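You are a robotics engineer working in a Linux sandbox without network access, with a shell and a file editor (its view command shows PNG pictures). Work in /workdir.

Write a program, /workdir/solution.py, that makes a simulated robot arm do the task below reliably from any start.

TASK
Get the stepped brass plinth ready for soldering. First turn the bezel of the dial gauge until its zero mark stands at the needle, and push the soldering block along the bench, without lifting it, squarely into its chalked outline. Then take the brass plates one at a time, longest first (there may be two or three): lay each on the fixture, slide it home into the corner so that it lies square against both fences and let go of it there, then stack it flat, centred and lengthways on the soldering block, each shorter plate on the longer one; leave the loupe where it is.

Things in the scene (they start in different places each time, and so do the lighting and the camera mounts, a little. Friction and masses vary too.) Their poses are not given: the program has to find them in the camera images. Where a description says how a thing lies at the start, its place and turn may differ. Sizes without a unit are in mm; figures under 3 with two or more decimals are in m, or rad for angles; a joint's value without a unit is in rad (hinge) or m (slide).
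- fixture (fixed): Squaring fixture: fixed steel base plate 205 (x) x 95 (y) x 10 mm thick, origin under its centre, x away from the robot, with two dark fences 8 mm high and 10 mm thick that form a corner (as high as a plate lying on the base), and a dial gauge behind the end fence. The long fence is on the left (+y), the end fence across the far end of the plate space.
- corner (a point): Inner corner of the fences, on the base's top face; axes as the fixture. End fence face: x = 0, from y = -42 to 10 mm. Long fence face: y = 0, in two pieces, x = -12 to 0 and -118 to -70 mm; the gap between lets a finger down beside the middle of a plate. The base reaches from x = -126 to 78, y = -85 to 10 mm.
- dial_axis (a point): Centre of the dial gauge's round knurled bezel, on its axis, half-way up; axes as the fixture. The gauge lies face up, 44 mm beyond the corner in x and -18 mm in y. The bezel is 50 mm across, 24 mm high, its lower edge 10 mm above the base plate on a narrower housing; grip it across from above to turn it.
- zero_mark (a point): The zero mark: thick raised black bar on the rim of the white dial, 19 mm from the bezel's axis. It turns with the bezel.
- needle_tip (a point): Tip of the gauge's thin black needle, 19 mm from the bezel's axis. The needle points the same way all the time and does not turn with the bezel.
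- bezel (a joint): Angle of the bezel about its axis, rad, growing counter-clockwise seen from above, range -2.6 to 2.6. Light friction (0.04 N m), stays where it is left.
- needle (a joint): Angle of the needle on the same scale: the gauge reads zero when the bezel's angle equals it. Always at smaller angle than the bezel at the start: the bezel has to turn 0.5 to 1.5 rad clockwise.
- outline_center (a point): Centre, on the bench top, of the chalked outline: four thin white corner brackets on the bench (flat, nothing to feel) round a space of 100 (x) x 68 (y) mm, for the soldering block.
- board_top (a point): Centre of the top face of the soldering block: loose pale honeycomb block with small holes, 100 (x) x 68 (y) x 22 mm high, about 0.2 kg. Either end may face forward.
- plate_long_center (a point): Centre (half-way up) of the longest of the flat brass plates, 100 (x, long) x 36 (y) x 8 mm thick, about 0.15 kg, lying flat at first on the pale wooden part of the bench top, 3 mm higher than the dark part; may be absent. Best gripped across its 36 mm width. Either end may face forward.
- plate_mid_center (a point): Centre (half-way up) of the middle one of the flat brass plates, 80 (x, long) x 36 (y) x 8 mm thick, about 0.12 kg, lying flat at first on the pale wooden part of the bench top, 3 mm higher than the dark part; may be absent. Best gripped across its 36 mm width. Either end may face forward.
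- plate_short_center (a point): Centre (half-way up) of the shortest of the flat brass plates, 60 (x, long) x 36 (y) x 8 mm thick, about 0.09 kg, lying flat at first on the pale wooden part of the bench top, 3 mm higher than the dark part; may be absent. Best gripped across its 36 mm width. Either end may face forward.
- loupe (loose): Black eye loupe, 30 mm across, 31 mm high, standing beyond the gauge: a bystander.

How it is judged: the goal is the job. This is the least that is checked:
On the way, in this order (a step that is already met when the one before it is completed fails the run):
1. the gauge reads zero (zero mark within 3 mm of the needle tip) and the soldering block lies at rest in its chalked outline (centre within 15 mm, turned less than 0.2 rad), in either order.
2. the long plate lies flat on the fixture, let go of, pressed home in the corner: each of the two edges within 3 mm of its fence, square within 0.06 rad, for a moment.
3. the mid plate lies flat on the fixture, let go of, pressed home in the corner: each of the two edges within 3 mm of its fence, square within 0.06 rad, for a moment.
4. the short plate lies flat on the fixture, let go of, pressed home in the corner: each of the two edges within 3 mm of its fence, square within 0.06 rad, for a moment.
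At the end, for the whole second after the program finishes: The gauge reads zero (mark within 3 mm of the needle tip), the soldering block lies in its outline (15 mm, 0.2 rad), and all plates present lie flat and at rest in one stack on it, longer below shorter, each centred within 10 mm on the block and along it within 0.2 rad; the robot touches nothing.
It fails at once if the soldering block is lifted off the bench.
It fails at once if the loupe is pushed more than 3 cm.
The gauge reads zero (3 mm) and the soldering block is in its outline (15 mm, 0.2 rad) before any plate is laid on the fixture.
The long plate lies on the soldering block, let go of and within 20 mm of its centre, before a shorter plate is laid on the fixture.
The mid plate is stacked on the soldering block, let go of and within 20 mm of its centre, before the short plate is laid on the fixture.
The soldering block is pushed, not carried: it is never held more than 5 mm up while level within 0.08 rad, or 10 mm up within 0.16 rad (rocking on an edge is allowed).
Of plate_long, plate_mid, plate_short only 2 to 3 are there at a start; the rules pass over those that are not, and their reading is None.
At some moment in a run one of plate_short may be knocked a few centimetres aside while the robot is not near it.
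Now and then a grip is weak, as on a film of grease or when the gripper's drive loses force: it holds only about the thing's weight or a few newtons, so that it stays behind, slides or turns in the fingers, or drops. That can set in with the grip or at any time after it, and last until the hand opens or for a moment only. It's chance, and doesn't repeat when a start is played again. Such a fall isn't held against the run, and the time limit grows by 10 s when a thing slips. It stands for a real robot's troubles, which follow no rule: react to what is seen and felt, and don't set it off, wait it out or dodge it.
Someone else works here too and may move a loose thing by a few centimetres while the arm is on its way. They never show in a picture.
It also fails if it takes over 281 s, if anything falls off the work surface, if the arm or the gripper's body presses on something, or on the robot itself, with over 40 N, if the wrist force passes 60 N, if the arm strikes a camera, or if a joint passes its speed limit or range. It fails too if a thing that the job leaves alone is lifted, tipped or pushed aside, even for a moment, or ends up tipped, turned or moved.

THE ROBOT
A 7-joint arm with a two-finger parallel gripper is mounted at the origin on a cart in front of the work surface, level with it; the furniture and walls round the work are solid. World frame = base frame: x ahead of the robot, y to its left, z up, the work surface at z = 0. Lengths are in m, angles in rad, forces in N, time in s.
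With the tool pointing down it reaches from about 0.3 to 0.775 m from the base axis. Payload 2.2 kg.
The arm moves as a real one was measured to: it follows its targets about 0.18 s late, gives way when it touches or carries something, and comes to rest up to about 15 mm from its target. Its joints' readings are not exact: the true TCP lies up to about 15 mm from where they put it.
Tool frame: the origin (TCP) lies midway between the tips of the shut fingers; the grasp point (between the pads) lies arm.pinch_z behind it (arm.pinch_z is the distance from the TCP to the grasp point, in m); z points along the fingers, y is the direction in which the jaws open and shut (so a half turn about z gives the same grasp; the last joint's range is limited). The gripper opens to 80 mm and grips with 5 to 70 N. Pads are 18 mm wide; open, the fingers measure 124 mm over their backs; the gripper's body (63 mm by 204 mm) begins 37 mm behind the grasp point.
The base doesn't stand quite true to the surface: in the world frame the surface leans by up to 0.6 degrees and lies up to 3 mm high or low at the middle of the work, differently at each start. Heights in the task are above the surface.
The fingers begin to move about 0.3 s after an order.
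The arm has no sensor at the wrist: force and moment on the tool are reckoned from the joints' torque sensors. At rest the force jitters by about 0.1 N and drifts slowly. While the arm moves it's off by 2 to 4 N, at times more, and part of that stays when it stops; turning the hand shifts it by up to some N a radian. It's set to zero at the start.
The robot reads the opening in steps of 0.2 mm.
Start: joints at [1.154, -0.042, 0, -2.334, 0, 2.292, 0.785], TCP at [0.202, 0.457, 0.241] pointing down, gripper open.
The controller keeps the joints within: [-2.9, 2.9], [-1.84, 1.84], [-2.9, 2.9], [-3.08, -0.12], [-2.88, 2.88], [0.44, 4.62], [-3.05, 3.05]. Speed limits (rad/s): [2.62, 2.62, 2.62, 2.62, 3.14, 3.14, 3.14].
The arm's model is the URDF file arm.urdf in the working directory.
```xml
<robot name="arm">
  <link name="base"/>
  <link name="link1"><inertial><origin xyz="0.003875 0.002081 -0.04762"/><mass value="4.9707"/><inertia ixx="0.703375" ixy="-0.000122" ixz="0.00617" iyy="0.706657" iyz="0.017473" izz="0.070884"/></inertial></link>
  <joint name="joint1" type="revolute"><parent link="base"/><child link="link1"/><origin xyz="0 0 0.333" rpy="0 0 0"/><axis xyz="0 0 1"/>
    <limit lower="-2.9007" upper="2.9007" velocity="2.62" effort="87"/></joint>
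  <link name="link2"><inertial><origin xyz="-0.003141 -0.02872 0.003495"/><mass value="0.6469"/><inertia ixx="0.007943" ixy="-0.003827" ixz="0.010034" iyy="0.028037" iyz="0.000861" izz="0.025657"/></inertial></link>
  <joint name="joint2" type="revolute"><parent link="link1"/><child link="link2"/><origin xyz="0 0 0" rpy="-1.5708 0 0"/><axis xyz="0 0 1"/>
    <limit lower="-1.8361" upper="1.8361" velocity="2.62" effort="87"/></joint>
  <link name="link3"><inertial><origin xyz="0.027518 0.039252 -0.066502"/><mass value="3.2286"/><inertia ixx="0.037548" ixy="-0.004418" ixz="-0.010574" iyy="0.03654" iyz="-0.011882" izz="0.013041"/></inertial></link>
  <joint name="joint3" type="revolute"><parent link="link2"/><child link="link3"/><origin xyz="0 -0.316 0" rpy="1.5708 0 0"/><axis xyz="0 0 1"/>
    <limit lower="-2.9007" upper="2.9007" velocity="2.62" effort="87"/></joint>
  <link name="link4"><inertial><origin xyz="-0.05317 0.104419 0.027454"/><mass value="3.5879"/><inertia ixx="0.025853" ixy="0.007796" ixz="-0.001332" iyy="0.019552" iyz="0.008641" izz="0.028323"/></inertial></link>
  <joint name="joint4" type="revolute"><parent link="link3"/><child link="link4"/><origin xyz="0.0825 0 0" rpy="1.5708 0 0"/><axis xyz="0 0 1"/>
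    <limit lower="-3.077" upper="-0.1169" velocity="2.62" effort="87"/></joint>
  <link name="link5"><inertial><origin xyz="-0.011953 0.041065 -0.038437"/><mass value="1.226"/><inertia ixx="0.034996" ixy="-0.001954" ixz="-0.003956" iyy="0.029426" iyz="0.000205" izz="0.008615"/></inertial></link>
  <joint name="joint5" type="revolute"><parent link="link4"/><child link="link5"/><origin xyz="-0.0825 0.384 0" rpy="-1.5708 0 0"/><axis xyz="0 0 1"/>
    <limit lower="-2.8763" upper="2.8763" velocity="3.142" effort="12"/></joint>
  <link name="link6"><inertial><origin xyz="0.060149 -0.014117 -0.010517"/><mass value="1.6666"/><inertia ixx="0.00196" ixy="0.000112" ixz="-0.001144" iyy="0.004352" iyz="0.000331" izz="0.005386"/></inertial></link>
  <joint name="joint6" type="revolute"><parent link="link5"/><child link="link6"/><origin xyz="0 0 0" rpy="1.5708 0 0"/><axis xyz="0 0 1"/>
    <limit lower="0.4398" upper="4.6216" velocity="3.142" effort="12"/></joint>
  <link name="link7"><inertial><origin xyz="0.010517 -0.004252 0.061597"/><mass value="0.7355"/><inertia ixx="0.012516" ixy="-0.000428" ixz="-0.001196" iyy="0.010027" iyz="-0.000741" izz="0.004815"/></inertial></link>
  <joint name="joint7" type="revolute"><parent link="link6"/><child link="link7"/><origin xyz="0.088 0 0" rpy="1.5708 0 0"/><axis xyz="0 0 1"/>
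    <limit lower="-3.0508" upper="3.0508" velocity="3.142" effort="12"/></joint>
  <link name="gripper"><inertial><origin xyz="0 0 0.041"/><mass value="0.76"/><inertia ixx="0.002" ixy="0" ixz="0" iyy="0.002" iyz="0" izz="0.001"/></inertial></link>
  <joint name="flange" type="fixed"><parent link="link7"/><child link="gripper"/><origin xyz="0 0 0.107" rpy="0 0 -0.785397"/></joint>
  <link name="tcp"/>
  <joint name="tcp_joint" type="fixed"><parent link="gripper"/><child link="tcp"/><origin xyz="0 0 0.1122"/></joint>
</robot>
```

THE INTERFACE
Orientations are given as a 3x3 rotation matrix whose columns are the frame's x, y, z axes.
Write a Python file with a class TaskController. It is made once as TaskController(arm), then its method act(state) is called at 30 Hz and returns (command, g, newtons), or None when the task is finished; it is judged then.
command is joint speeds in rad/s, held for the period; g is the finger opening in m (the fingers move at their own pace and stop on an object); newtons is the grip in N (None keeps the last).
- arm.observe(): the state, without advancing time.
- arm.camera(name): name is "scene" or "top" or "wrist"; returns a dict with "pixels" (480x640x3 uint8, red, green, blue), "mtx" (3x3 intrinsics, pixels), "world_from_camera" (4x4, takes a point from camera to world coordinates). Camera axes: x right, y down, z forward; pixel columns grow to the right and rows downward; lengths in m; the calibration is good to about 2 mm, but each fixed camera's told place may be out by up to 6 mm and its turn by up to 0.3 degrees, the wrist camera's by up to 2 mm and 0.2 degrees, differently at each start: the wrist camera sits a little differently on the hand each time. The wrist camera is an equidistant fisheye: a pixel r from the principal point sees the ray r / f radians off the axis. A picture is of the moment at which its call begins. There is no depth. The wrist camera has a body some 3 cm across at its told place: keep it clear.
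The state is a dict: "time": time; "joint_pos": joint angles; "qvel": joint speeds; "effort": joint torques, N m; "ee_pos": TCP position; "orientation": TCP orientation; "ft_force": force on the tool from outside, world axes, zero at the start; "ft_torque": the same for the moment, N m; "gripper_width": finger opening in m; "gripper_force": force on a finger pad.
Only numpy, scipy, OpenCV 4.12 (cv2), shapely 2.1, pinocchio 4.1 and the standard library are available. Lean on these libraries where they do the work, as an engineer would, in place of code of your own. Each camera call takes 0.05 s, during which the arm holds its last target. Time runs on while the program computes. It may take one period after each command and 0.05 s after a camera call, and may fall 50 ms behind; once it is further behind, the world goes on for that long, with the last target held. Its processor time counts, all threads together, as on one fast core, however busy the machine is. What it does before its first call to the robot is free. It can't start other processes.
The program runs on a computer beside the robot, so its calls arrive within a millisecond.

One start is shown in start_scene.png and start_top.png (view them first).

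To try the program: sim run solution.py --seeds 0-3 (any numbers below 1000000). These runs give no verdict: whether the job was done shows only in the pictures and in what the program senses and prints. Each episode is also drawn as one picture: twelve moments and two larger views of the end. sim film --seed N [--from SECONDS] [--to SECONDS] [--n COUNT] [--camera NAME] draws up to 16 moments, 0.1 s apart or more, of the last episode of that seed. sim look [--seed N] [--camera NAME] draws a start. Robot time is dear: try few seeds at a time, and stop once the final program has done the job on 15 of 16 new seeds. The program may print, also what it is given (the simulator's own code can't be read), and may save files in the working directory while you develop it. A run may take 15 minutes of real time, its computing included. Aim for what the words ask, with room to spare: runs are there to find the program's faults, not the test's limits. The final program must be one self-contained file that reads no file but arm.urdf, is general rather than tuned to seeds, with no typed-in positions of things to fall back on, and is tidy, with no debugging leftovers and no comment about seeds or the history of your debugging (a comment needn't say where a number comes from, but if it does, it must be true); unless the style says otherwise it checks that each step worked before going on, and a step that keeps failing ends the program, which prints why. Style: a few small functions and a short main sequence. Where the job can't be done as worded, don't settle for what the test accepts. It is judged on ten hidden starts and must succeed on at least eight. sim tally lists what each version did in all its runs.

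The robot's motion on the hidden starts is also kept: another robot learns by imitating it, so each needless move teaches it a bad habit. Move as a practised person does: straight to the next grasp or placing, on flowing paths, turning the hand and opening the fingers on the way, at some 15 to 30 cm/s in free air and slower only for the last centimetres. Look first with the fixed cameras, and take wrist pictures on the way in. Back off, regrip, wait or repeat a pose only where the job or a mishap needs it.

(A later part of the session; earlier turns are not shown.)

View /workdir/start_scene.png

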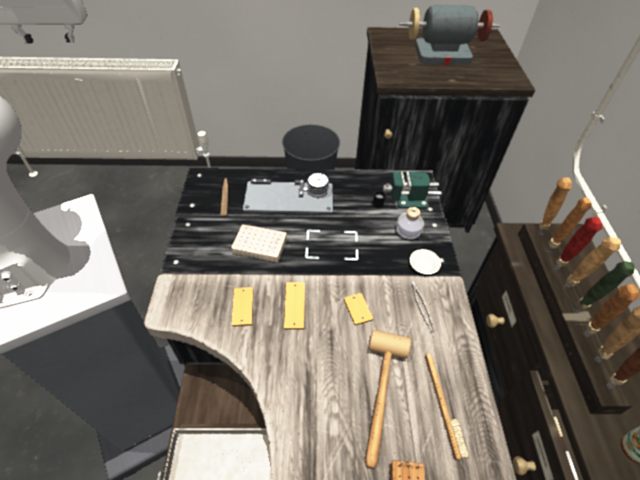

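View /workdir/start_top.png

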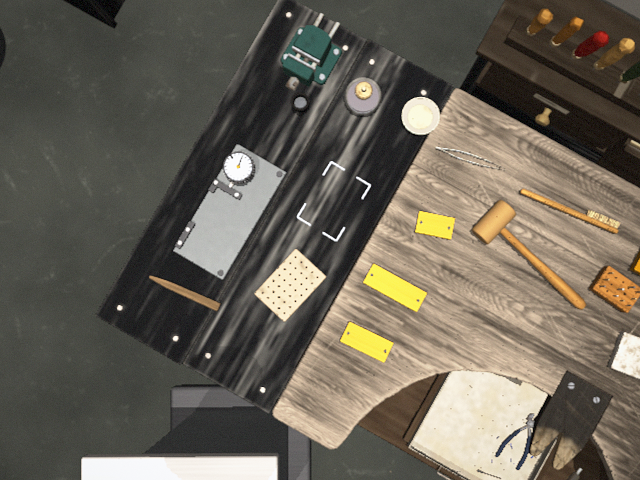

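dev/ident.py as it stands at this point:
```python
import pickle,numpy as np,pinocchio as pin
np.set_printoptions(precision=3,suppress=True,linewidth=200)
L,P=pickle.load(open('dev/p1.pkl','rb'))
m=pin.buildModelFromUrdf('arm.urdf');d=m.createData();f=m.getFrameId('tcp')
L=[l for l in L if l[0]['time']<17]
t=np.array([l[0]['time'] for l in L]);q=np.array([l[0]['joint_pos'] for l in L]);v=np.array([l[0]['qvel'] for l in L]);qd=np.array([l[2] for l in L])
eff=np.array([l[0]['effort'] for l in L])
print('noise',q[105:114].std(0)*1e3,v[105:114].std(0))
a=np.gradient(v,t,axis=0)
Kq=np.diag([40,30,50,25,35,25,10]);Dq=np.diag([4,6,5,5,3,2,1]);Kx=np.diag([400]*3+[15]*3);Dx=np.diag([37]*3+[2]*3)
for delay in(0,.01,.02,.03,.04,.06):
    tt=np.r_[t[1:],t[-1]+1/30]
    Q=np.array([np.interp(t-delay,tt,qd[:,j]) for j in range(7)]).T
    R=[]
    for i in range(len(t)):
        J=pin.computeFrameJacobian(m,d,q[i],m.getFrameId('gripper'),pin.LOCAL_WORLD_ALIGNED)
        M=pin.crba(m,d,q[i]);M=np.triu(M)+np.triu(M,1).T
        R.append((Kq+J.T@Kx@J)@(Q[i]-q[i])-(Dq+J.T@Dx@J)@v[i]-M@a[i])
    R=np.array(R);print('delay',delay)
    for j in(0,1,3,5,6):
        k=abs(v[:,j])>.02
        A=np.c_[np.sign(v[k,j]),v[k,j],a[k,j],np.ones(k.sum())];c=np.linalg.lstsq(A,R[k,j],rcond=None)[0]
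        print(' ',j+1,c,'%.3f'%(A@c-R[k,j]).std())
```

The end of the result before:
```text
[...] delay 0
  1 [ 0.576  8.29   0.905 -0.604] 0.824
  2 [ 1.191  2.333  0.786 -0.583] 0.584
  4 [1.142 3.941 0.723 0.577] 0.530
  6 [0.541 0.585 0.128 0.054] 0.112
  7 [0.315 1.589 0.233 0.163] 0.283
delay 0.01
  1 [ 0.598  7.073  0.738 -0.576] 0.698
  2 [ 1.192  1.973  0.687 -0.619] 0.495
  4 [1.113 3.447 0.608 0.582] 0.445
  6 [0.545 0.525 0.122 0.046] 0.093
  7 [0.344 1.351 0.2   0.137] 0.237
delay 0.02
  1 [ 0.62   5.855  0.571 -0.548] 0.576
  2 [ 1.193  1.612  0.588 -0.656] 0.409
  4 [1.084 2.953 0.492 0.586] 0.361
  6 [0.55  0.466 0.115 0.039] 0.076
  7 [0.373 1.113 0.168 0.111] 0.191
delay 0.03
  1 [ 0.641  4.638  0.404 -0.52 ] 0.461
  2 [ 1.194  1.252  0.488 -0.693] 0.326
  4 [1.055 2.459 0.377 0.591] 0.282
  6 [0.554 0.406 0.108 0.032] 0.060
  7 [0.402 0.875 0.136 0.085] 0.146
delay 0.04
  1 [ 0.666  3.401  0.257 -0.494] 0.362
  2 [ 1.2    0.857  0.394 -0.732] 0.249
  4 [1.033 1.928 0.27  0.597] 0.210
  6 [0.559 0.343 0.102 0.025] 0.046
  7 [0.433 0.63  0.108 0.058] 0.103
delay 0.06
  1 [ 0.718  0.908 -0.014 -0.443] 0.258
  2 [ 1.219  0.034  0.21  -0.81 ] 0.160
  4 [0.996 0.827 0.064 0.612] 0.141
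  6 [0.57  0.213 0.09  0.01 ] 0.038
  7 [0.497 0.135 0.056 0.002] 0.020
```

```bash
cd /workdir && sed -i 's/for delay in(.*/for delay in(.06,.065,.07,.08):/' dev/ident.py && python3 dev/ident.py; sed -i 's/\[400\]/[750]/' dev/ident.py;  sed -i 's/for delay in(.*/for delay in(.03,.05,.06,.065,.07,.08):/' dev/ident.py;python3 dev/ident.py; python3 -c "
import pickle,numpy as np
np.set_printoptions(precision=2,suppress=True,linewidth=200)
L,P=pickle.load(open('dev/p1.pkl','rb'))
print([round(l[0]['time'],3) for l in L[:5]+L[112:118]])
for k,(c,st) in P.items():
  if c['mtx'][0,0]<410:
    T=np.eye(4);T[:3,:3]=st['orientation'];T[:3,3]=st['ee_pos'];print(k,(np.linalg.inv(T)@c['world_from_camera'])[:3,3]*1e3)
"
```

```text
noise [0.002 0.003 0.003 0.003 0.003 0.005 0.012] [0.001 0.001 0.001 0.002 0.001 0.001 0.001]
delay 0.06
  1 [ 0.718  0.908 -0.014 -0.443] 0.258
  2 [ 1.219  0.034  0.21  -0.81 ] 0.160
  4 [0.996 0.827 0.064 0.612] 0.141
  6 [0.57  0.213 0.09  0.01 ] 0.038
  7 [0.497 0.135 0.056 0.002] 0.020
delay 0.065
  1 [ 0.731  0.284 -0.082 -0.43 ] 0.265
  2 [ 1.223 -0.171  0.165 -0.83 ] 0.167
  4 [0.987 0.552 0.012 0.615] 0.152
  6 [0.573 0.181 0.088 0.006] 0.042
  7 [ 0.513  0.011  0.043 -0.012] 0.007
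delay 0.07
  1 [ 0.745 -0.347 -0.138 -0.418] 0.284
  2 [ 1.231 -0.393  0.122 -0.85 ] 0.184
  4 [ 0.981  0.26  -0.034  0.62 ] 0.173
  6 [0.576 0.147 0.085 0.003] 0.047
  7 [ 0.53  -0.115  0.032 -0.026] 0.023
delay 0.08
  1 [ 0.775 -1.616 -0.24  -0.395] 0.351
  2 [ 1.248 -0.853  0.04  -0.892] 0.243
  4 [ 0.974 -0.343 -0.123  0.63 ] 0.233
  6 [ 0.582  0.078  0.08  -0.005] 0.061
  7 [ 0.565 -0.37   0.012 -0.056] 0.061
noise [0.002 0.003 0.003 0.003 0.003 0.005 0.012] [0.001 0.001 0.001 0.002 0.001 0.001 0.001]
delay 0.03
  1 [ 1.59  13.821  1.394 -0.678] 0.876
  2 [ 1.037  5.698  1.217 -0.586] 1.525
  4 [1.603 8.042 0.757 0.845] 1.356
  6 [ 0.352 -1.914 -0.145  0.321] 0.401
  7 [0.402 0.875 0.136 0.085] 0.146
delay 0.05
  1 [ 1.563 10.085  0.933 -0.601] 0.651
  2 [ 1.092  4.552  0.957 -0.732] 1.203
  4 [1.539 6.378 0.439 0.872] 1.052
  6 [ 0.378 -1.794 -0.118  0.29 ] 0.337
  7 [0.465 0.383 0.082 0.03 ] 0.061
delay 0.06
  1 [ 1.55   8.209  0.711 -0.564] 0.572
  2 [ 1.122  3.966  0.828 -0.806] 1.047
  4 [1.51  5.532 0.284 0.887] 0.904
  6 [ 0.391 -1.734 -0.105  0.275] 0.307
  7 [0.497 0.135 0.056 0.002] 0.020
delay 0.065
  1 [ 1.544  7.271  0.6   -0.546] 0.545
  2 [ 1.137  3.673  0.764 -0.843] 0.972
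  4 [1.495 5.109 0.206 0.894] 0.832
  6 [ 0.398 -1.703 -0.098  0.267] 0.293
  7 [ 0.513  0.011  0.043 -0.012] 0.007
delay 0.07
  1 [ 1.539  6.321  0.507 -0.528] 0.528
  2 [ 1.157  3.356  0.704 -0.881] 0.896
  4 [1.487 4.657 0.135 0.903] 0.760
  6 [ 0.405 -1.672 -0.092  0.259] 0.279
  7 [ 0.53  -0.115  0.032 -0.026] 0.023
delay 0.08
  1 [ 1.53   4.41   0.341 -0.495] 0.523
  2 [ 1.2   2.7   0.59 -0.96] 0.747
  4 [1.475 3.727 0.002 0.922] 0.623
  6 [ 0.419 -1.609 -0.081  0.244] 0.252
  7 [ 0.565 -0.37   0.012 -0.056] 0.061
[0.0, 0.083, 0.117, 0.15, 0.183, 3.783, 3.817, 3.85, 3.933, 3.967, 4.0]
dial_hi [ 75.52  21.59 -92.13]
dial_lo [ 75.52  21.59 -92.13]
fix [ 75.52  21.6  -92.13]
blk_hi [ 75.52  21.59 -92.13]
blk_lo [ 75.52  21.6  -92.13]
pl_hi [ 75.52  21.6  -92.13]
pl_lo [ 75.51  21.6  -92.13]
pl_touch [ 75.52  21.6  -92.13]
pl_grip [ 75.52  21.59 -92.13]
pl_held [ 75.52  21.6  -92.13]
```

```bash
cd /workdir && mkdir -p dev/top && for i in 1 2 3 4 5 6; do cp pics/look_$i.png dev/top/$i.png; done; for s in $(seq 7 30); do cp pics/look_$((s+1)).png dev/top/$s.png; done
for s in $(seq 31 70); do f=$(sim look --seed $s --camera top | sed 's/picture: //'); cp $f dev/top/$s.png; done
cat > dev/bev.py <<'E'
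import pickle,numpy as np,cv2
L,P=pickle.load(open('dev/p1.pkl','rb'))
def proj(pic,p):
    T=pic['world_from_camera'];K=pic['mtx'];c=(p-T[:3,3])@T[:3,:3];r=np.hypot(c[...,0],c[...,1])
    s=np.arctan2(r,c[...,2])/r if K[0,0]<410 else 1/c[...,2]
    return (c[...,:2]*s[...,None]*K[0,0]+K[:2,2]).astype('f4')
def bev(pic,c,z,yaw,half,n=900):
    g=np.linspace(-half,half,n);X,Y=np.meshgrid(g,-g);co,si=np.cos(yaw),np.sin(yaw)
    p=np.dstack([c[0]+co*X-si*Y,c[1]+si*X+co*Y,z+0*X])
    return cv2.remap(pic['pixels'][...,::-1],proj(pic,p),None,cv2.INTER_CUBIC)
top=P['top'][0]
def at(u,v,z):
    T=top['world_from_camera'];r=T[:3,:3]@np.linalg.inv(top['mtx'])@[u,v,1];return (T[:3,3]+r*(z-T[2,3])/r[2])[:2]
print(at(324,195,0),at(203,155,.044),at(90,315,0),at(445,85,0),at(330,440,0),at(480,220,0))
a=bev(top,at(324,195,0),0,-.6,.09);b=bev(P['dial_lo'][0],at(203,155,.044)+[0,-.015],.044,-.4,.045)
cv2.imwrite('m.png',np.hstack([a,b]))
I=[cv2.putText(cv2.resize(cv2.imread(f'dev/top/{i}.png')[20:440,100:520],(250,250),interpolation=cv2.INTER_AREA),str(i),(5,25),0,.8,(0,255,0),2) for i in range(31,71)]
cv2.imwrite('m2.png',np.vstack([np.hstack(I[k:k+8]) for k in range(0,40,8)]))
E
python3 dev/bev.py
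```

View /workdir/m.png

View /workdir/m2.png

```text
[ 0.56192298 -0.25089494] [ 0.62564544 -0.06032327] [0.37345325 0.13360665] [ 0.73938195 -0.45330863] [ 0.16326294 -0.25304019] [ 0.51612568 -0.50554294]
```

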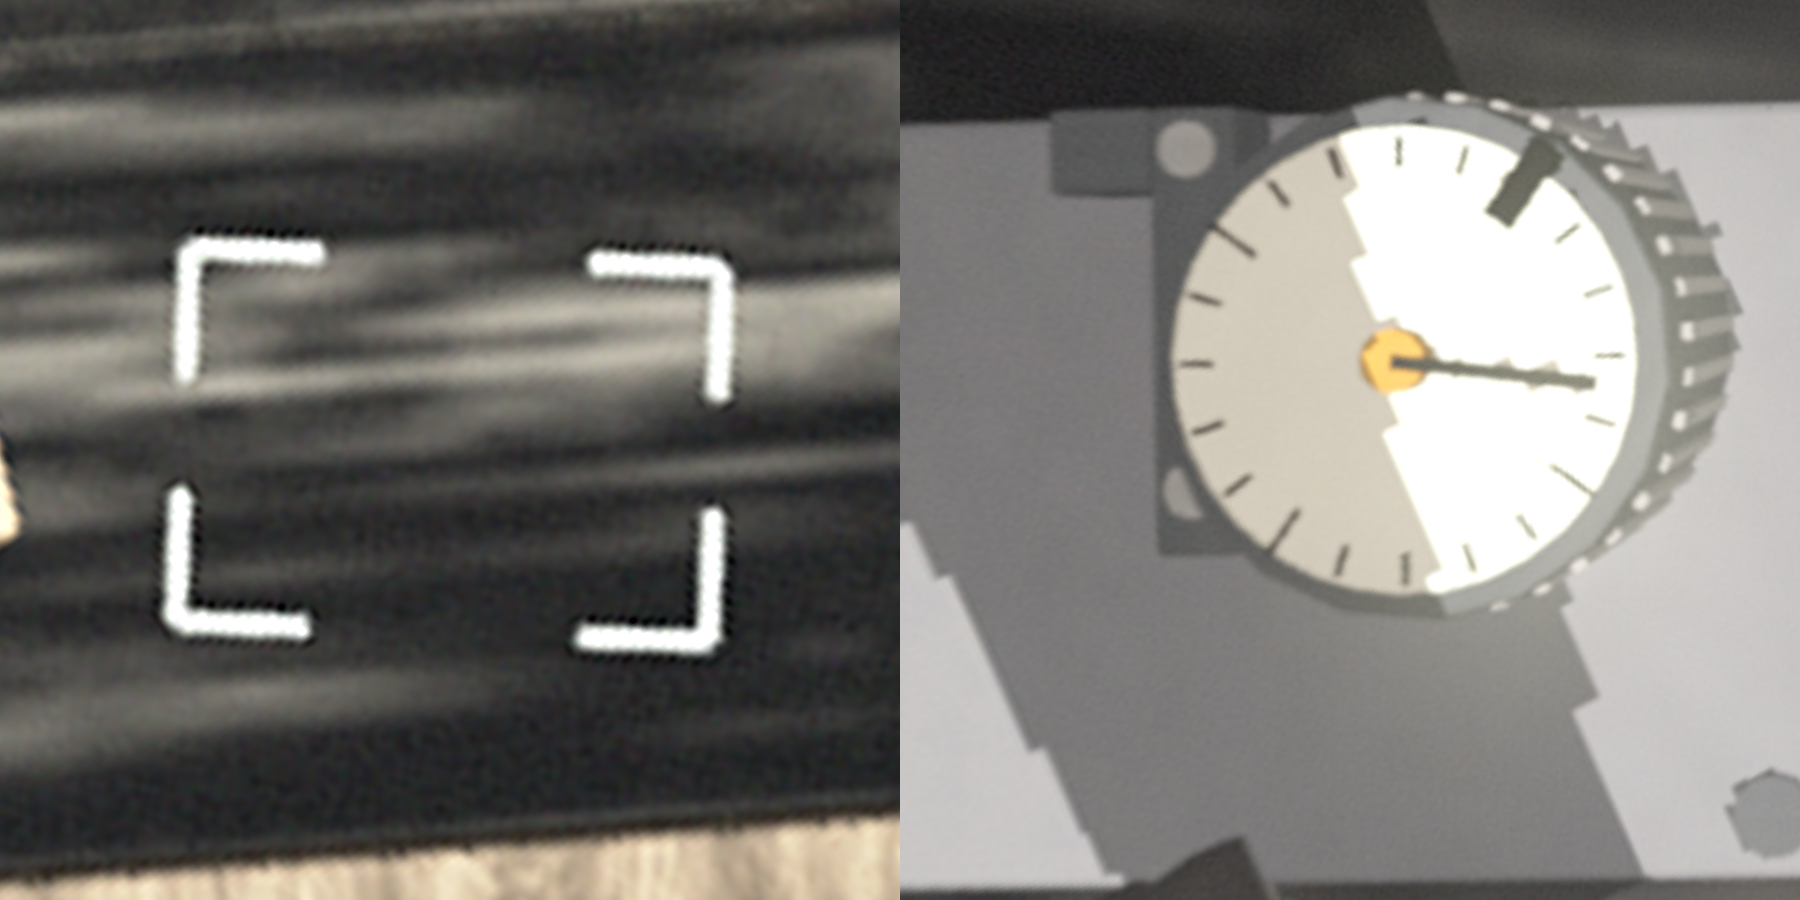

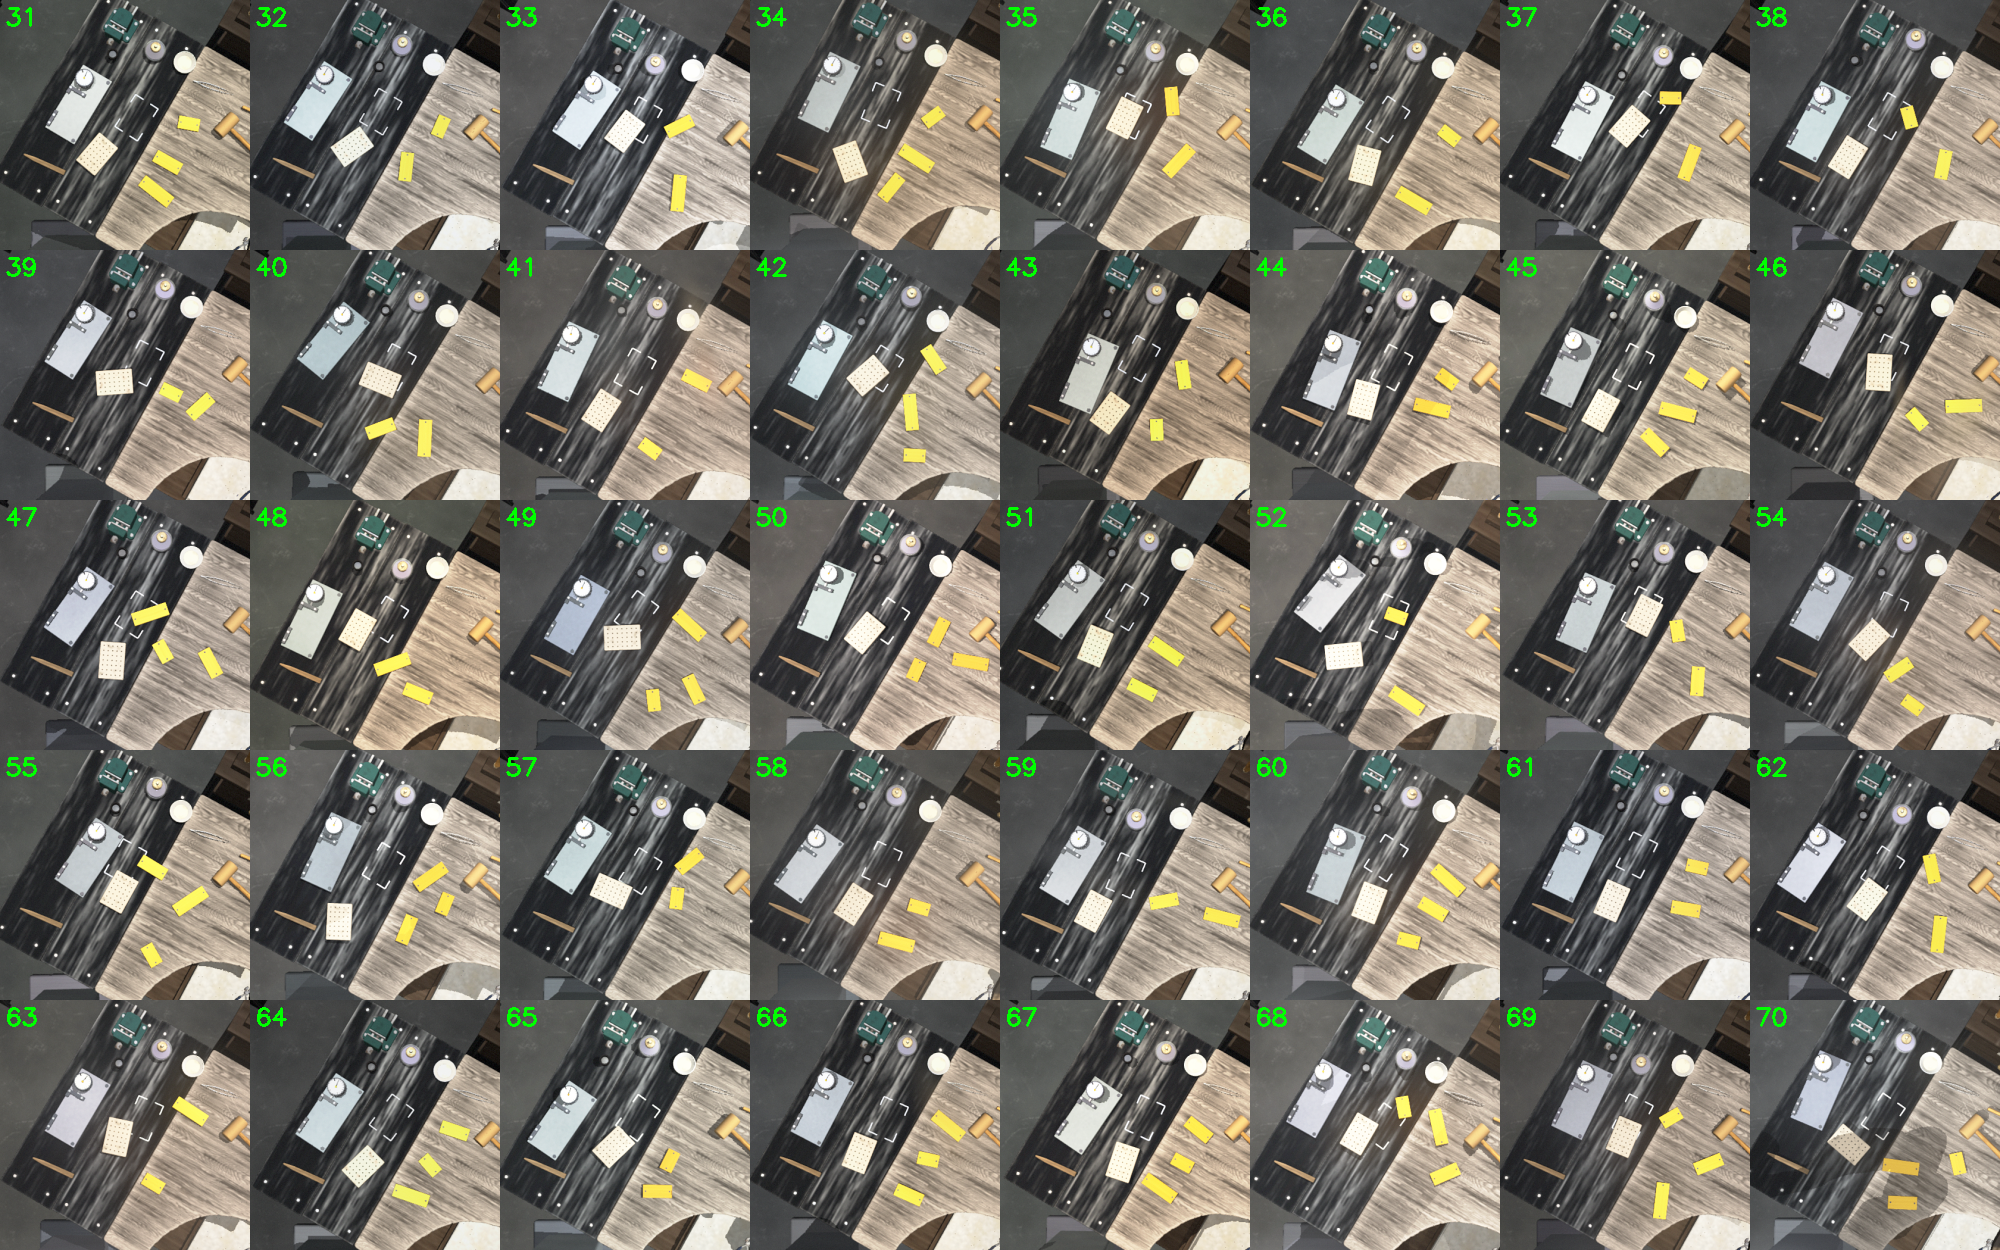

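```bash
cd /workdir && cat > dev/a_vision.py <<'E'
"""Zero the dial gauge, push the soldering block into its outline, then square and stack the plates.

A pose is an array (x, y, z, yaw). A thing's pose is the centre of its top face; the hand's is
the TCP, pointing down. Everything that takes robot time is a generator that yields commands.
"""
from dataclasses import dataclass

import cv2
import numpy as np
import pinocchio as pin
import shapely

cv2.setNumThreads(1)

PERIOD = 1 / 30
PLATE_LENGTHS = {"long plate": 0.100, "mid plate": 0.080, "short plate": 0.060}
PLATE_WIDTH, PLATE_HEIGHT = 0.036, 0.008
BLOCK_SIZE = (0.100, 0.068, 0.022)
FIXTURE_SIZE = (0.205, 0.095, 0.010)
CORNER = np.array([0.024, 0.0375, 0, 0])        # of the fences, in the fixture's frame
DIAL = CORNER + [0.044, -0.018, 0.034, 0]       # centre of its face, in the fixture's frame
UP, TURN = np.array([0, 0, 1.0, 0]), np.array([0, 0, 0, 1.0])


class Failure(Exception):
    """The job cannot go on."""


# ---------------------------------------------------------------- geometry

def compose(frame, local):
    """World poses of poses given in a frame."""
    (x, y, z, yaw), (dx, dy, dz, dyaw) = np.moveaxis(frame, -1, 0), np.moveaxis(local, -1, 0)
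    c, s = np.cos(yaw), np.sin(yaw)
    return np.stack([x + c * dx - s * dy, y + s * dx + c * dy, z + dz, yaw + dyaw], -1)


def relative(frame, pose):
    """World poses as seen from a frame."""
    return compose(-frame * TURN, pose - frame * (1 - TURN))


def wrap(angle, period=2 * np.pi):
    return (angle + period / 2) % period - period / 2


def near(a, b, distance, angle):
    """Whether two poses agree in the plane, either end forward."""
    return np.hypot(*(a - b)[:2]) < distance and abs(wrap(a[3] - b[3], np.pi)) < angle


def corners(length, width):
    return np.array([[i * length / 2, j * width / 2, 0, 0] for i, j in ((1, 1), (-1, 1), (-1, -1), (1, -1))])


def rectangle(length, width, count=14):
    """Points along the sides, each with its outward normal for a yaw."""
    return np.array([compose(side * np.pi / 2 * TURN, [depth / 2, share * span, 0, 0])
                     for side, (depth, span) in enumerate([(length, width), (width, length)] * 2)
                     for share in np.linspace(-0.44, 0.44, count)])


def circle(radius):
    return compose(np.outer(np.linspace(0, 2 * np.pi, 36, endpoint=False), TURN), [radius, 0, 0, 0])


def brackets():
    """Both edges of the chalk lines."""
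    edges = np.vstack([rectangle(0.110, 0.078, 22), rectangle(0.104, 0.072, 22) + np.pi * TURN])
    return edges[(abs(edges[:, 0]) > 0.028) & (abs(edges[:, 1]) > 0.012)]


# ---------------------------------------------------------------- vision

def lightness(rgb):
    return np.log(rgb @ np.float32([1, 1, 1]) + 60)


def yellowness(rgb):
    return 4 * (rgb[..., 1] - rgb[..., 2]) / (rgb[..., 1] + 15)


@dataclass(eq=False)
class Thing:
    name: str
    size: tuple
    edges: np.ndarray           # points with normals along which the shade falls
    shade: callable = lightness
    pose: np.ndarray = None

    def box(self):
        top = compose(self.pose, corners(self.size[0] + 0.004, self.size[1] + 0.004))
        return np.vstack([top, top - self.size[2] * UP])


class View:
    """A picture that can be read at world points. What is out of sight reads NaN."""

    def __init__(self, arm, camera):
        state = arm.observe()
        picture = arm.camera(camera)
        self.pixels, self.mtx = picture["pixels"].astype(np.float32), picture["mtx"]
        self.axes, self.eye = picture["world_from_camera"][:3, :3], picture["world_from_camera"][:3, 3]
        self.on_wrist = camera == "wrist"
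        self.hand = np.r_[state["ee_pos"], np.arctan2(state["orientation"][1, 0], state["orientation"][0, 0])]
        if self.on_wrist:
            self.pixels[420:] = np.nan      # the gripper's body
            for side in (-1, 1):
                self.hide(compose(self.hand, [[x, side * (state["gripper_width"] / 2 + y), z, 0] for x in (-0.012, 0.012)
                                              for y, z in ((-0.002, -0.002), (0.014, -0.002), (0.03, 0.045), (-0.002, 0.045))]))

    def project(self, points):
        ray = (points[..., :3] - self.eye) @ self.axes
        off_axis = np.hypot(ray[..., 0], ray[..., 1]) + 1e-9
        scale = np.arctan2(off_axis, ray[..., 2]) / off_axis if self.on_wrist else 1 / ray[..., 2]
        return np.float32(ray[..., :2] * scale[..., None] * self.mtx[0, 0] + self.mtx[:2, 2])

    def hide(self, points):
        cv2.fillConvexPoly(self.pixels, cv2.convexHull(np.int32(self.project(points).round())), (np.nan,) * 3)

    def read(self, points):
        return cv2.remap(self.pixels, self.project(points), None, cv2.INTER_LINEAR, borderValue=(np.nan,) * 3)


def grid(centre, radius, step):
    ticks = np.arange(-round(radius / step), round(radius / step) + 1) * step
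    x, y = np.meshgrid(ticks, ticks)
    return centre + np.stack([x, y, 0 * x, 0 * x], -1)


def fit(view, thing, pose):
    """Pull a thing's silhouette onto the picture's edges: (pose, share that agrees, share in sight)."""
    pixel = np.linalg.norm(pose[:3] - view.eye) / view.mtx[0, 0]
    for reach in (0.006, 0.004, 0.002, 0.001):
        edges = compose(pose, thing.edges)
        normal = np.c_[np.cos(edges[:, 3]), np.sin(edges[:, 3]), np.zeros(len(edges))]
        parallax = np.sum(normal * (edges[:, :3] - view.eye), 1) / (view.eye[2] - pose[2])
        edges[parallax < 0, 2] -= thing.size[2]
        reach = max(reach, 2 * pixel)
        offsets = np.linspace(-reach, reach, 25)
        probes, across = edges[:, None, :3] + offsets[:, None] * normal[:, None], pixel * normal[:, None]
        fall = thing.shade(view.read(probes - across)) - thing.shade(view.read(probes + across))
        seen = np.isfinite(fall).all(1)
        shift, found = offsets[fall.argmax(1)], fall.max(1) > 0.2
        lever = edges - pose
        jacobian = np.c_[normal[:, :2], parallax * view.on_wrist, lever[:, 0] * normal[:, 1] - lever[:, 1] * normal[:, 0]]
        step = np.zeros(4)
        for _ in range(4):
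            weighted = jacobian.T * found / (1 + (3 * (shift - jacobian @ step) / reach) ** 2) ** 2
            step = np.linalg.solve(weighted @ jacobian + np.diag([0.01, 0.01, 0.02, 1e-5]), weighted @ shift)
        pose = pose + step
    agree = found & (abs(shift - jacobian @ step) < max(0.0008, 1.2 * pixel))
    return pose, agree.sum() / max(seen.sum(), 1), seen.mean()


def search(view, thing, centre, radius, yaws):
    """The likeliest few poses of a thing within a radius, by matching its edges' directions."""
    step = 0.002
    half = int(np.hypot(*thing.edges.T[:2]).max() / step) + 1
    places = grid(centre, radius + half * step, step)
    shade = cv2.GaussianBlur(thing.shade(view.read(places)), (3, 3), 0)
    down, right = np.gradient(-shade)
    slope = np.nan_to_num(np.dstack([right, down]) / (np.hypot(right, down) + 0.12)[..., None])
    matches = []
    for yaw in yaws:
        x, y, _, normal = compose(yaw * TURN, thing.edges).T
        template = np.zeros((2 * half + 1, 2 * half + 1, 2), np.float32)
        template[np.int32(y / step + half + 0.5), np.int32(x / step + half + 0.5)] = np.c_[np.cos(normal), np.sin(normal)]
        _, score, _, (column, row) = cv2.minMaxLoc(cv2.matchTemplate(slope, template, cv2.TM_CCORR))
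        matches.append((score, *places[row + half, column + half, :3], yaw))
    return np.array(sorted(matches, reverse=True))[:5, 1:]
E
cat > dev/tv.py <<'E'
import sys,time,pickle;sys.path.insert(0,'dev')
from a_vision import *
np.set_printoptions(precision=4,suppress=True,linewidth=200)
L,P=pickle.load(open('dev/p1.pkl','rb'))
class A:
    def __init__(s,pic,st):s.pic,s.st=pic,st
    def observe(s):return s.st
    def camera(s,n):return s.pic
def draw(im,v,t,p,c=(0,0,255)):
    for u in v.project(compose(p,t.edges)): cv2.circle(im,tuple(np.int32(u.round())),1,c,-1)
def things():
    return [Thing('fix',FIXTURE_SIZE,rectangle(*FIXTURE_SIZE[:2])),Thing('blk',BLOCK_SIZE,rectangle(*BLOCK_SIZE[:2]))]+[Thing(n[:3],(l,.036,.008),rectangle(l,.036),yellowness) for n,l in PLATE_LENGTHS.items()]+[Thing('out',(.1,.068,0),brackets()),Thing('lou',(.03,.03,0),circle(.009))]
if __name__=='__main__':
  ims=[]
  for s in range(1,71):
    im=cv2.imread(f'dev/top/{s}.png');v=View(A(dict(P['top'][0],pixels=im[...,::-1].copy()),P['top'][1]),'top');t0=time.process_time();o=''
    for t,z in zip(things(),[.01,.022,.011,.011,.011,0,.031]):
        ys=[0] if t.name=='lou' else np.arange(0,np.pi,.08)
        r=[fit(v,t,p) for p in search(v,t,np.array([.5,-.22,z,0]),.3,ys)]
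        p,q,sn=max(r,key=lambda a:(a[1]-.5)*a[2]);t.pose=p
        o+=f' {t.name} {q:.2f}/{sn:.2f}'
        if q>.85 or t.name in('fix','blk','out','lou'):
            draw(im,v,t,p)
            if t.name!='out': v.hide(t.box())
    print(s,o,'%.2f'%(time.process_time()-t0));ims.append(cv2.putText(im[20:420,100:500].copy(),str(s),(5,25),0,.8,(0,255,0),2))
  cv2.imwrite('m.png',np.vstack([np.hstack(ims[k:k+5]) for k in range(0,25,5)]))
E
OMP_NUM_THREADS=1 python3 dev/tv.py
```

```text
1  fix 1.00/1.00 blk 1.00/1.00 lon 1.00/1.00 mid 1.00/1.00 sho 1.00/1.00 out 0.99/1.00 lou 1.00/1.00 2.80
2  fix 0.62/1.00 blk 0.88/1.00 lon 1.00/1.00 mid 1.00/1.00 sho 0.70/1.00 out 0.94/0.67 lou 1.00/1.00 2.76
3  fix 0.71/1.00 blk 0.88/1.00 lon 0.66/1.00 mid 1.00/1.00 sho 1.00/1.00 out 0.98/0.50 lou 1.00/1.00 2.78
4  fix 0.93/1.00 blk 1.00/1.00 lon 1.00/1.00 mid 1.00/1.00 sho 1.00/1.00 out 1.00/0.54 lou 1.00/1.00 2.81
5  fix 0.55/1.00 blk 0.80/1.00 lon 1.00/1.00 mid 1.00/1.00 sho 1.00/1.00 out 0.78/1.00 lou 0.94/1.00 2.76
6  fix 0.55/1.00 blk 0.80/1.00 lon 1.00/1.00 mid 0.66/1.00 sho 1.00/1.00 out 0.90/0.72 lou 1.00/1.00 2.79
7  fix 1.00/1.00 blk 1.00/1.00 lon 1.00/1.00 mid 1.00/1.00 sho 1.00/1.00 out 1.00/1.00 lou 0.94/1.00 2.77
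8  fix 0.62/1.00 blk 0.91/1.00 lon 1.00/1.00 mid 0.98/1.00 sho 1.00/1.00 out 0.99/0.75 lou 0.92/1.00 2.82
9  fix 0.59/1.00 blk 0.80/1.00 lon 1.00/1.00 mid 1.00/1.00 sho 0.50/1.00 out 0.91/1.00 lou 1.00/1.00 2.79
10  fix 0.59/1.00 blk 0.73/1.00 lon 1.00/1.00 mid 1.00/1.00 sho 0.70/1.00 out 0.80/1.00 lou 1.00/1.00 2.77
11  fix 1.00/1.00 blk 1.00/1.00 lon 1.00/1.00 mid 1.00/1.00 sho 1.00/1.00 out 0.91/1.00 lou 1.00/1.00 2.77
12  fix 0.54/1.00 blk 0.70/1.00 lon 0.98/1.00 mid 1.00/1.00 sho 1.00/1.00 out 0.75/0.50 lou 1.00/1.00 2.78
13  fix 0.98/1.00 blk 1.00/1.00 lon 1.00/1.00 mid 1.00/1.00 sho 1.00/1.00 out 1.00/1.00 lou 1.00/1.00 2.80
14  fix 1.00/1.00 blk 1.00/1.00 lon 0.68/1.00 mid 1.00/1.00 sho 1.00/1.00 out 1.00/0.61 lou 1.00/1.00 2.74
15  fix 0.88/1.00 blk 1.00/1.00 lon 1.00/1.00 mid 0.64/1.00 sho 1.00/1.00 out 1.00/1.00 lou 1.00/1.00 2.71
16  fix 0.61/1.00 blk 0.95/1.00 lon 1.00/1.00 mid 1.00/1.00 sho 1.00/1.00 out 0.96/0.53 lou 1.00/1.00 2.72
17  fix 1.00/1.00 blk 1.00/1.00 lon 0.68/1.00 mid 1.00/1.00 sho 1.00/1.00 out 1.00/0.88 lou 1.00/1.00 2.72
18  fix 0.54/1.00 blk 0.77/1.00 lon 0.80/1.00 mid 1.00/1.00 sho 1.00/1.00 out 0.72/0.60 lou 1.00/1.00 2.72
19  fix 0.52/1.00 blk 0.77/1.00 lon 0.91/1.00 mid 0.64/1.00 sho 1.00/1.00 out 0.79/1.00 lou 1.00/1.00 2.73
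20  fix 0.80/1.00 blk 1.00/1.00 lon 0.95/1.00 mid 1.00/1.00 sho 1.00/1.00 out 0.98/0.86 lou 1.00/1.00 2.68
21  fix 0.55/1.00 blk 0.86/1.00 lon 0.91/1.00 mid 1.00/1.00 sho 1.00/1.00 out 0.81/0.92 lou 1.00/1.00 2.70
22  fix 0.59/1.00 blk 0.70/1.00 lon 1.00/1.00 mid 1.00/1.00 sho 1.00/1.00 out 0.82/0.92 lou 1.00/1.00 2.67
23  fix 0.62/1.00 blk 1.00/1.00 lon 1.00/1.00 mid 0.64/1.00 sho 1.00/1.00 out 0.82/1.00 lou 1.00/1.00 2.69
24  fix 0.80/1.00 blk 0.96/1.00 lon 1.00/1.00 mid 1.00/1.00 sho 0.57/1.00 out 1.00/0.52 lou 1.00/1.00 2.71
25  fix 0.64/1.00 blk 1.00/0.89 lon 1.00/1.00 mid 1.00/1.00 sho 0.66/1.00 out 0.92/0.75 lou 1.00/1.00 2.70
26  fix 0.59/1.00 blk 0.98/1.00 lon 0.96/1.00 mid 1.00/1.00 sho 1.00/1.00 out 0.97/1.00 lou 1.00/1.00 2.70
27  fix 0.57/1.00 blk 0.70/1.00 lon 0.75/1.00 mid 1.00/1.00 sho 1.00/1.00 out 0.83/0.75 lou 0.97/1.00 2.72
28  fix 0.96/1.00 blk 0.98/1.00 lon 1.00/1.00 mid 1.00/1.00 sho 1.00/1.00 out 1.00/0.79 lou 0.97/1.00 2.71
29  fix 0.66/1.00 blk 0.93/1.00 lon 1.00/1.00 mid 1.00/1.00 sho 1.00/1.00 out 0.97/1.00 lou 1.00/1.00 2.69
30  fix 0.61/1.00 blk 0.98/1.00 lon 1.00/1.00 mid 1.00/1.00 sho 0.70/1.00 out 0.90/0.85 lou 1.00/1.00 2.66
31  fix 0.64/1.00 blk 0.98/1.00 lon 1.00/1.00 mid 1.00/1.00 sho 1.00/1.00 out 0.90/1.00 lou 1.00/1.00 2.69
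32  fix 0.62/1.00 blk 0.98/1.00 lon 0.66/1.00 mid 1.00/1.00 sho 1.00/1.00 out 1.00/0.97 lou 0.94/1.00 2.70
33  fix 0.64/1.00 blk 1.00/1.00 lon 1.00/1.00 mid 1.00/1.00 sho 0.71/1.00 out 0.94/0.73 lou 1.00/1.00 2.76
34  fix 0.68/1.00 blk 0.96/1.00 lon 1.00/1.00 mid 1.00/1.00 sho 1.00/1.00 out 1.00/1.00 lou 1.00/1.00 2.69
35  fix 0.66/1.00 blk 1.00/1.00 lon 1.00/1.00 mid 1.00/1.00 sho 0.70/1.00 out 1.00/0.59 lou 1.00/1.00 2.70
36  fix 0.68/1.00 blk 1.00/1.00 lon 1.00/1.00 mid 0.64/1.00 sho 1.00/1.00 out 1.00/1.00 lou 1.00/1.00 2.78
37  fix 0.62/1.00 blk 0.89/1.00 lon 1.00/1.00 mid 0.73/1.00 sho 1.00/1.00 out 0.98/0.49 lou 1.00/1.00 2.80
38  fix 0.93/1.00 blk 1.00/1.00 lon 0.68/1.00 mid 1.00/1.00 sho 1.00/1.00 out 1.00/0.83 lou 1.00/1.00 2.74
39  fix 0.59/1.00 blk 1.00/1.00 lon 0.64/1.00 mid 1.00/1.00 sho 1.00/1.00 out 0.95/0.76 lou 1.00/1.00 2.59
40  fix 0.77/1.00 blk 1.00/1.00 lon 1.00/1.00 mid 1.00/1.00 sho 0.57/1.00 out 1.00/0.50 lou 1.00/1.00 2.50
41  fix 0.70/1.00 blk 1.00/1.00 lon 0.64/1.00 mid 1.00/1.00 sho 1.00/1.00 out 0.99/1.00 lou 1.00/1.00 2.52
42  fix 0.62/1.00 blk 1.00/1.00 lon 1.00/1.00 mid 1.00/1.00 sho 1.00/1.00 out 1.00/0.74 lou 1.00/1.00 2.47
43  fix 0.68/1.00 blk 0.87/0.93 lon 0.64/1.00 mid 1.00/1.00 sho 1.00/1.00 out 0.99/1.00 lou 1.00/1.00 2.53
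44  fix 0.70/1.00 blk 1.00/1.00 lon 1.00/1.00 mid 0.64/1.00 sho 1.00/1.00 out 0.90/0.93 lou 1.00/1.00 2.49
45  fix 0.68/1.00 blk 1.00/1.00 lon 1.00/1.00 mid 1.00/1.00 sho 1.00/1.00 out 1.00/1.00 lou 1.00/1.00 2.50
46  fix 0.89/1.00 blk 1.00/1.00 lon 1.00/1.00 mid 0.64/1.00 sho 1.00/1.00 out 1.00/0.55 lou 1.00/1.00 2.52
47  fix 0.96/1.00 blk 1.00/1.00 lon 1.00/1.00 mid 1.00/1.00 sho 1.00/1.00 out 1.00/0.84 lou 1.00/1.00 2.54
48  fix 0.61/1.00 blk 0.79/1.00 lon 1.00/1.00 mid 1.00/1.00 sho 0.70/1.00 out 0.81/0.75 lou 1.00/1.00 2.46
49  fix 0.73/1.00 blk 0.98/1.00 lon 1.00/1.00 mid 1.00/1.00 sho 1.00/1.00 out 1.00/0.60 lou 1.00/1.00 2.47
50  fix 0.62/1.00 blk 0.96/1.00 lon 0.88/1.00 mid 1.00/1.00 sho 1.00/1.00 out 0.88/0.75 lou 1.00/1.00 2.43
51  fix 0.98/1.00 blk 1.00/1.00 lon 1.00/1.00 mid 1.00/1.00 sho 0.66/1.00 out 1.00/1.00 lou 1.00/1.00 2.47
52  fix 0.64/1.00 blk 1.00/1.00 lon 1.00/1.00 mid 0.64/1.00 sho 1.00/1.00 out 0.81/0.98 lou 1.00/1.00 2.52
53  fix 0.64/1.00 blk 1.00/1.00 lon 0.66/1.00 mid 1.00/1.00 sho 1.00/1.00 out 0.98/0.57 lou 1.00/1.00 2.50
54  fix 0.55/1.00 blk 0.71/1.00 lon 0.68/1.00 mid 1.00/1.00 sho 1.00/1.00 out 1.00/0.60 lou 1.00/1.00 2.48
55  fix 0.77/1.00 blk 0.98/1.00 lon 1.00/1.00 mid 1.00/1.00 sho 1.00/1.00 out 1.00/0.47 lou 0.97/1.00 2.49
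56  fix 0.61/1.00 blk 0.86/1.00 lon 0.77/1.00 mid 1.00/1.00 sho 1.00/1.00 out 0.76/1.00 lou 1.00/1.00 2.48
57  fix 0.61/1.00 blk 0.96/1.00 lon 0.77/1.00 mid 1.00/1.00 sho 1.00/1.00 out 0.96/0.85 lou 1.00/1.00 2.59
58  fix 0.68/1.00 blk 0.93/1.00 lon 1.00/1.00 mid 0.64/1.00 sho 1.00/1.00 out 0.92/1.00 lou 1.00/1.00 2.47
59  fix 0.59/1.00 blk 0.66/1.00 lon 0.80/1.00 mid 1.00/1.00 sho 0.75/1.00 out 0.91/1.00 lou 0.97/1.00 2.48
60  fix 0.95/1.00 blk 1.00/1.00 lon 1.00/1.00 mid 1.00/1.00 sho 1.00/1.00 out 1.00/1.00 lou 1.00/1.00 2.50
61  fix 0.88/1.00 blk 1.00/1.00 lon 0.73/1.00 mid 1.00/1.00 sho 1.00/1.00 out 0.99/1.00 lou 1.00/1.00 2.48
62  fix 0.84/1.00 blk 0.98/1.00 lon 1.00/1.00 mid 1.00/1.00 sho 0.71/1.00 out 1.00/0.71 lou 1.00/1.00 2.47
63  fix 0.54/1.00 blk 0.80/1.00 lon 0.98/1.00 mid 0.68/1.00 sho 1.00/1.00 out 0.92/0.75 lou 1.00/1.00 2.44
64  fix 0.62/1.00 blk 0.93/1.00 lon 1.00/1.00 mid 1.00/1.00 sho 1.00/1.00 out 1.00/1.00 lou 0.94/1.00 2.60
65  fix 0.77/1.00 blk 0.98/1.00 lon 0.68/1.00 mid 1.00/1.00 sho 1.00/1.00 out 0.88/0.68 lou 1.00/1.00 2.57
66  fix 0.55/1.00 blk 0.91/1.00 lon 0.79/1.00 mid 1.00/1.00 sho 1.00/1.00 out 0.83/1.00 lou 1.00/1.00 2.62
67  fix 0.57/1.00 blk 0.75/1.00 lon 0.96/1.00 mid 1.00/1.00 sho 1.00/1.00 out 0.78/1.00 lou 1.00/1.00 2.68
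68  fix 0.57/1.00 blk 0.96/1.00 lon 1.00/1.00 mid 1.00/1.00 sho 1.00/1.00 out 0.82/0.58 lou 1.00/1.00 2.60
69  fix 0.55/1.00 blk 0.86/1.00 lon 1.00/1.00 mid 1.00/1.00 sho 1.00/1.00 out 1.00/0.50 lou 1.00/1.00 2.58
70  fix 0.68/1.00 blk 0.96/1.00 lon 1.00/1.00 mid 1.00/1.00 sho 1.00/1.00 out 0.96/1.00 lou 1.00/1.00 2.57
```

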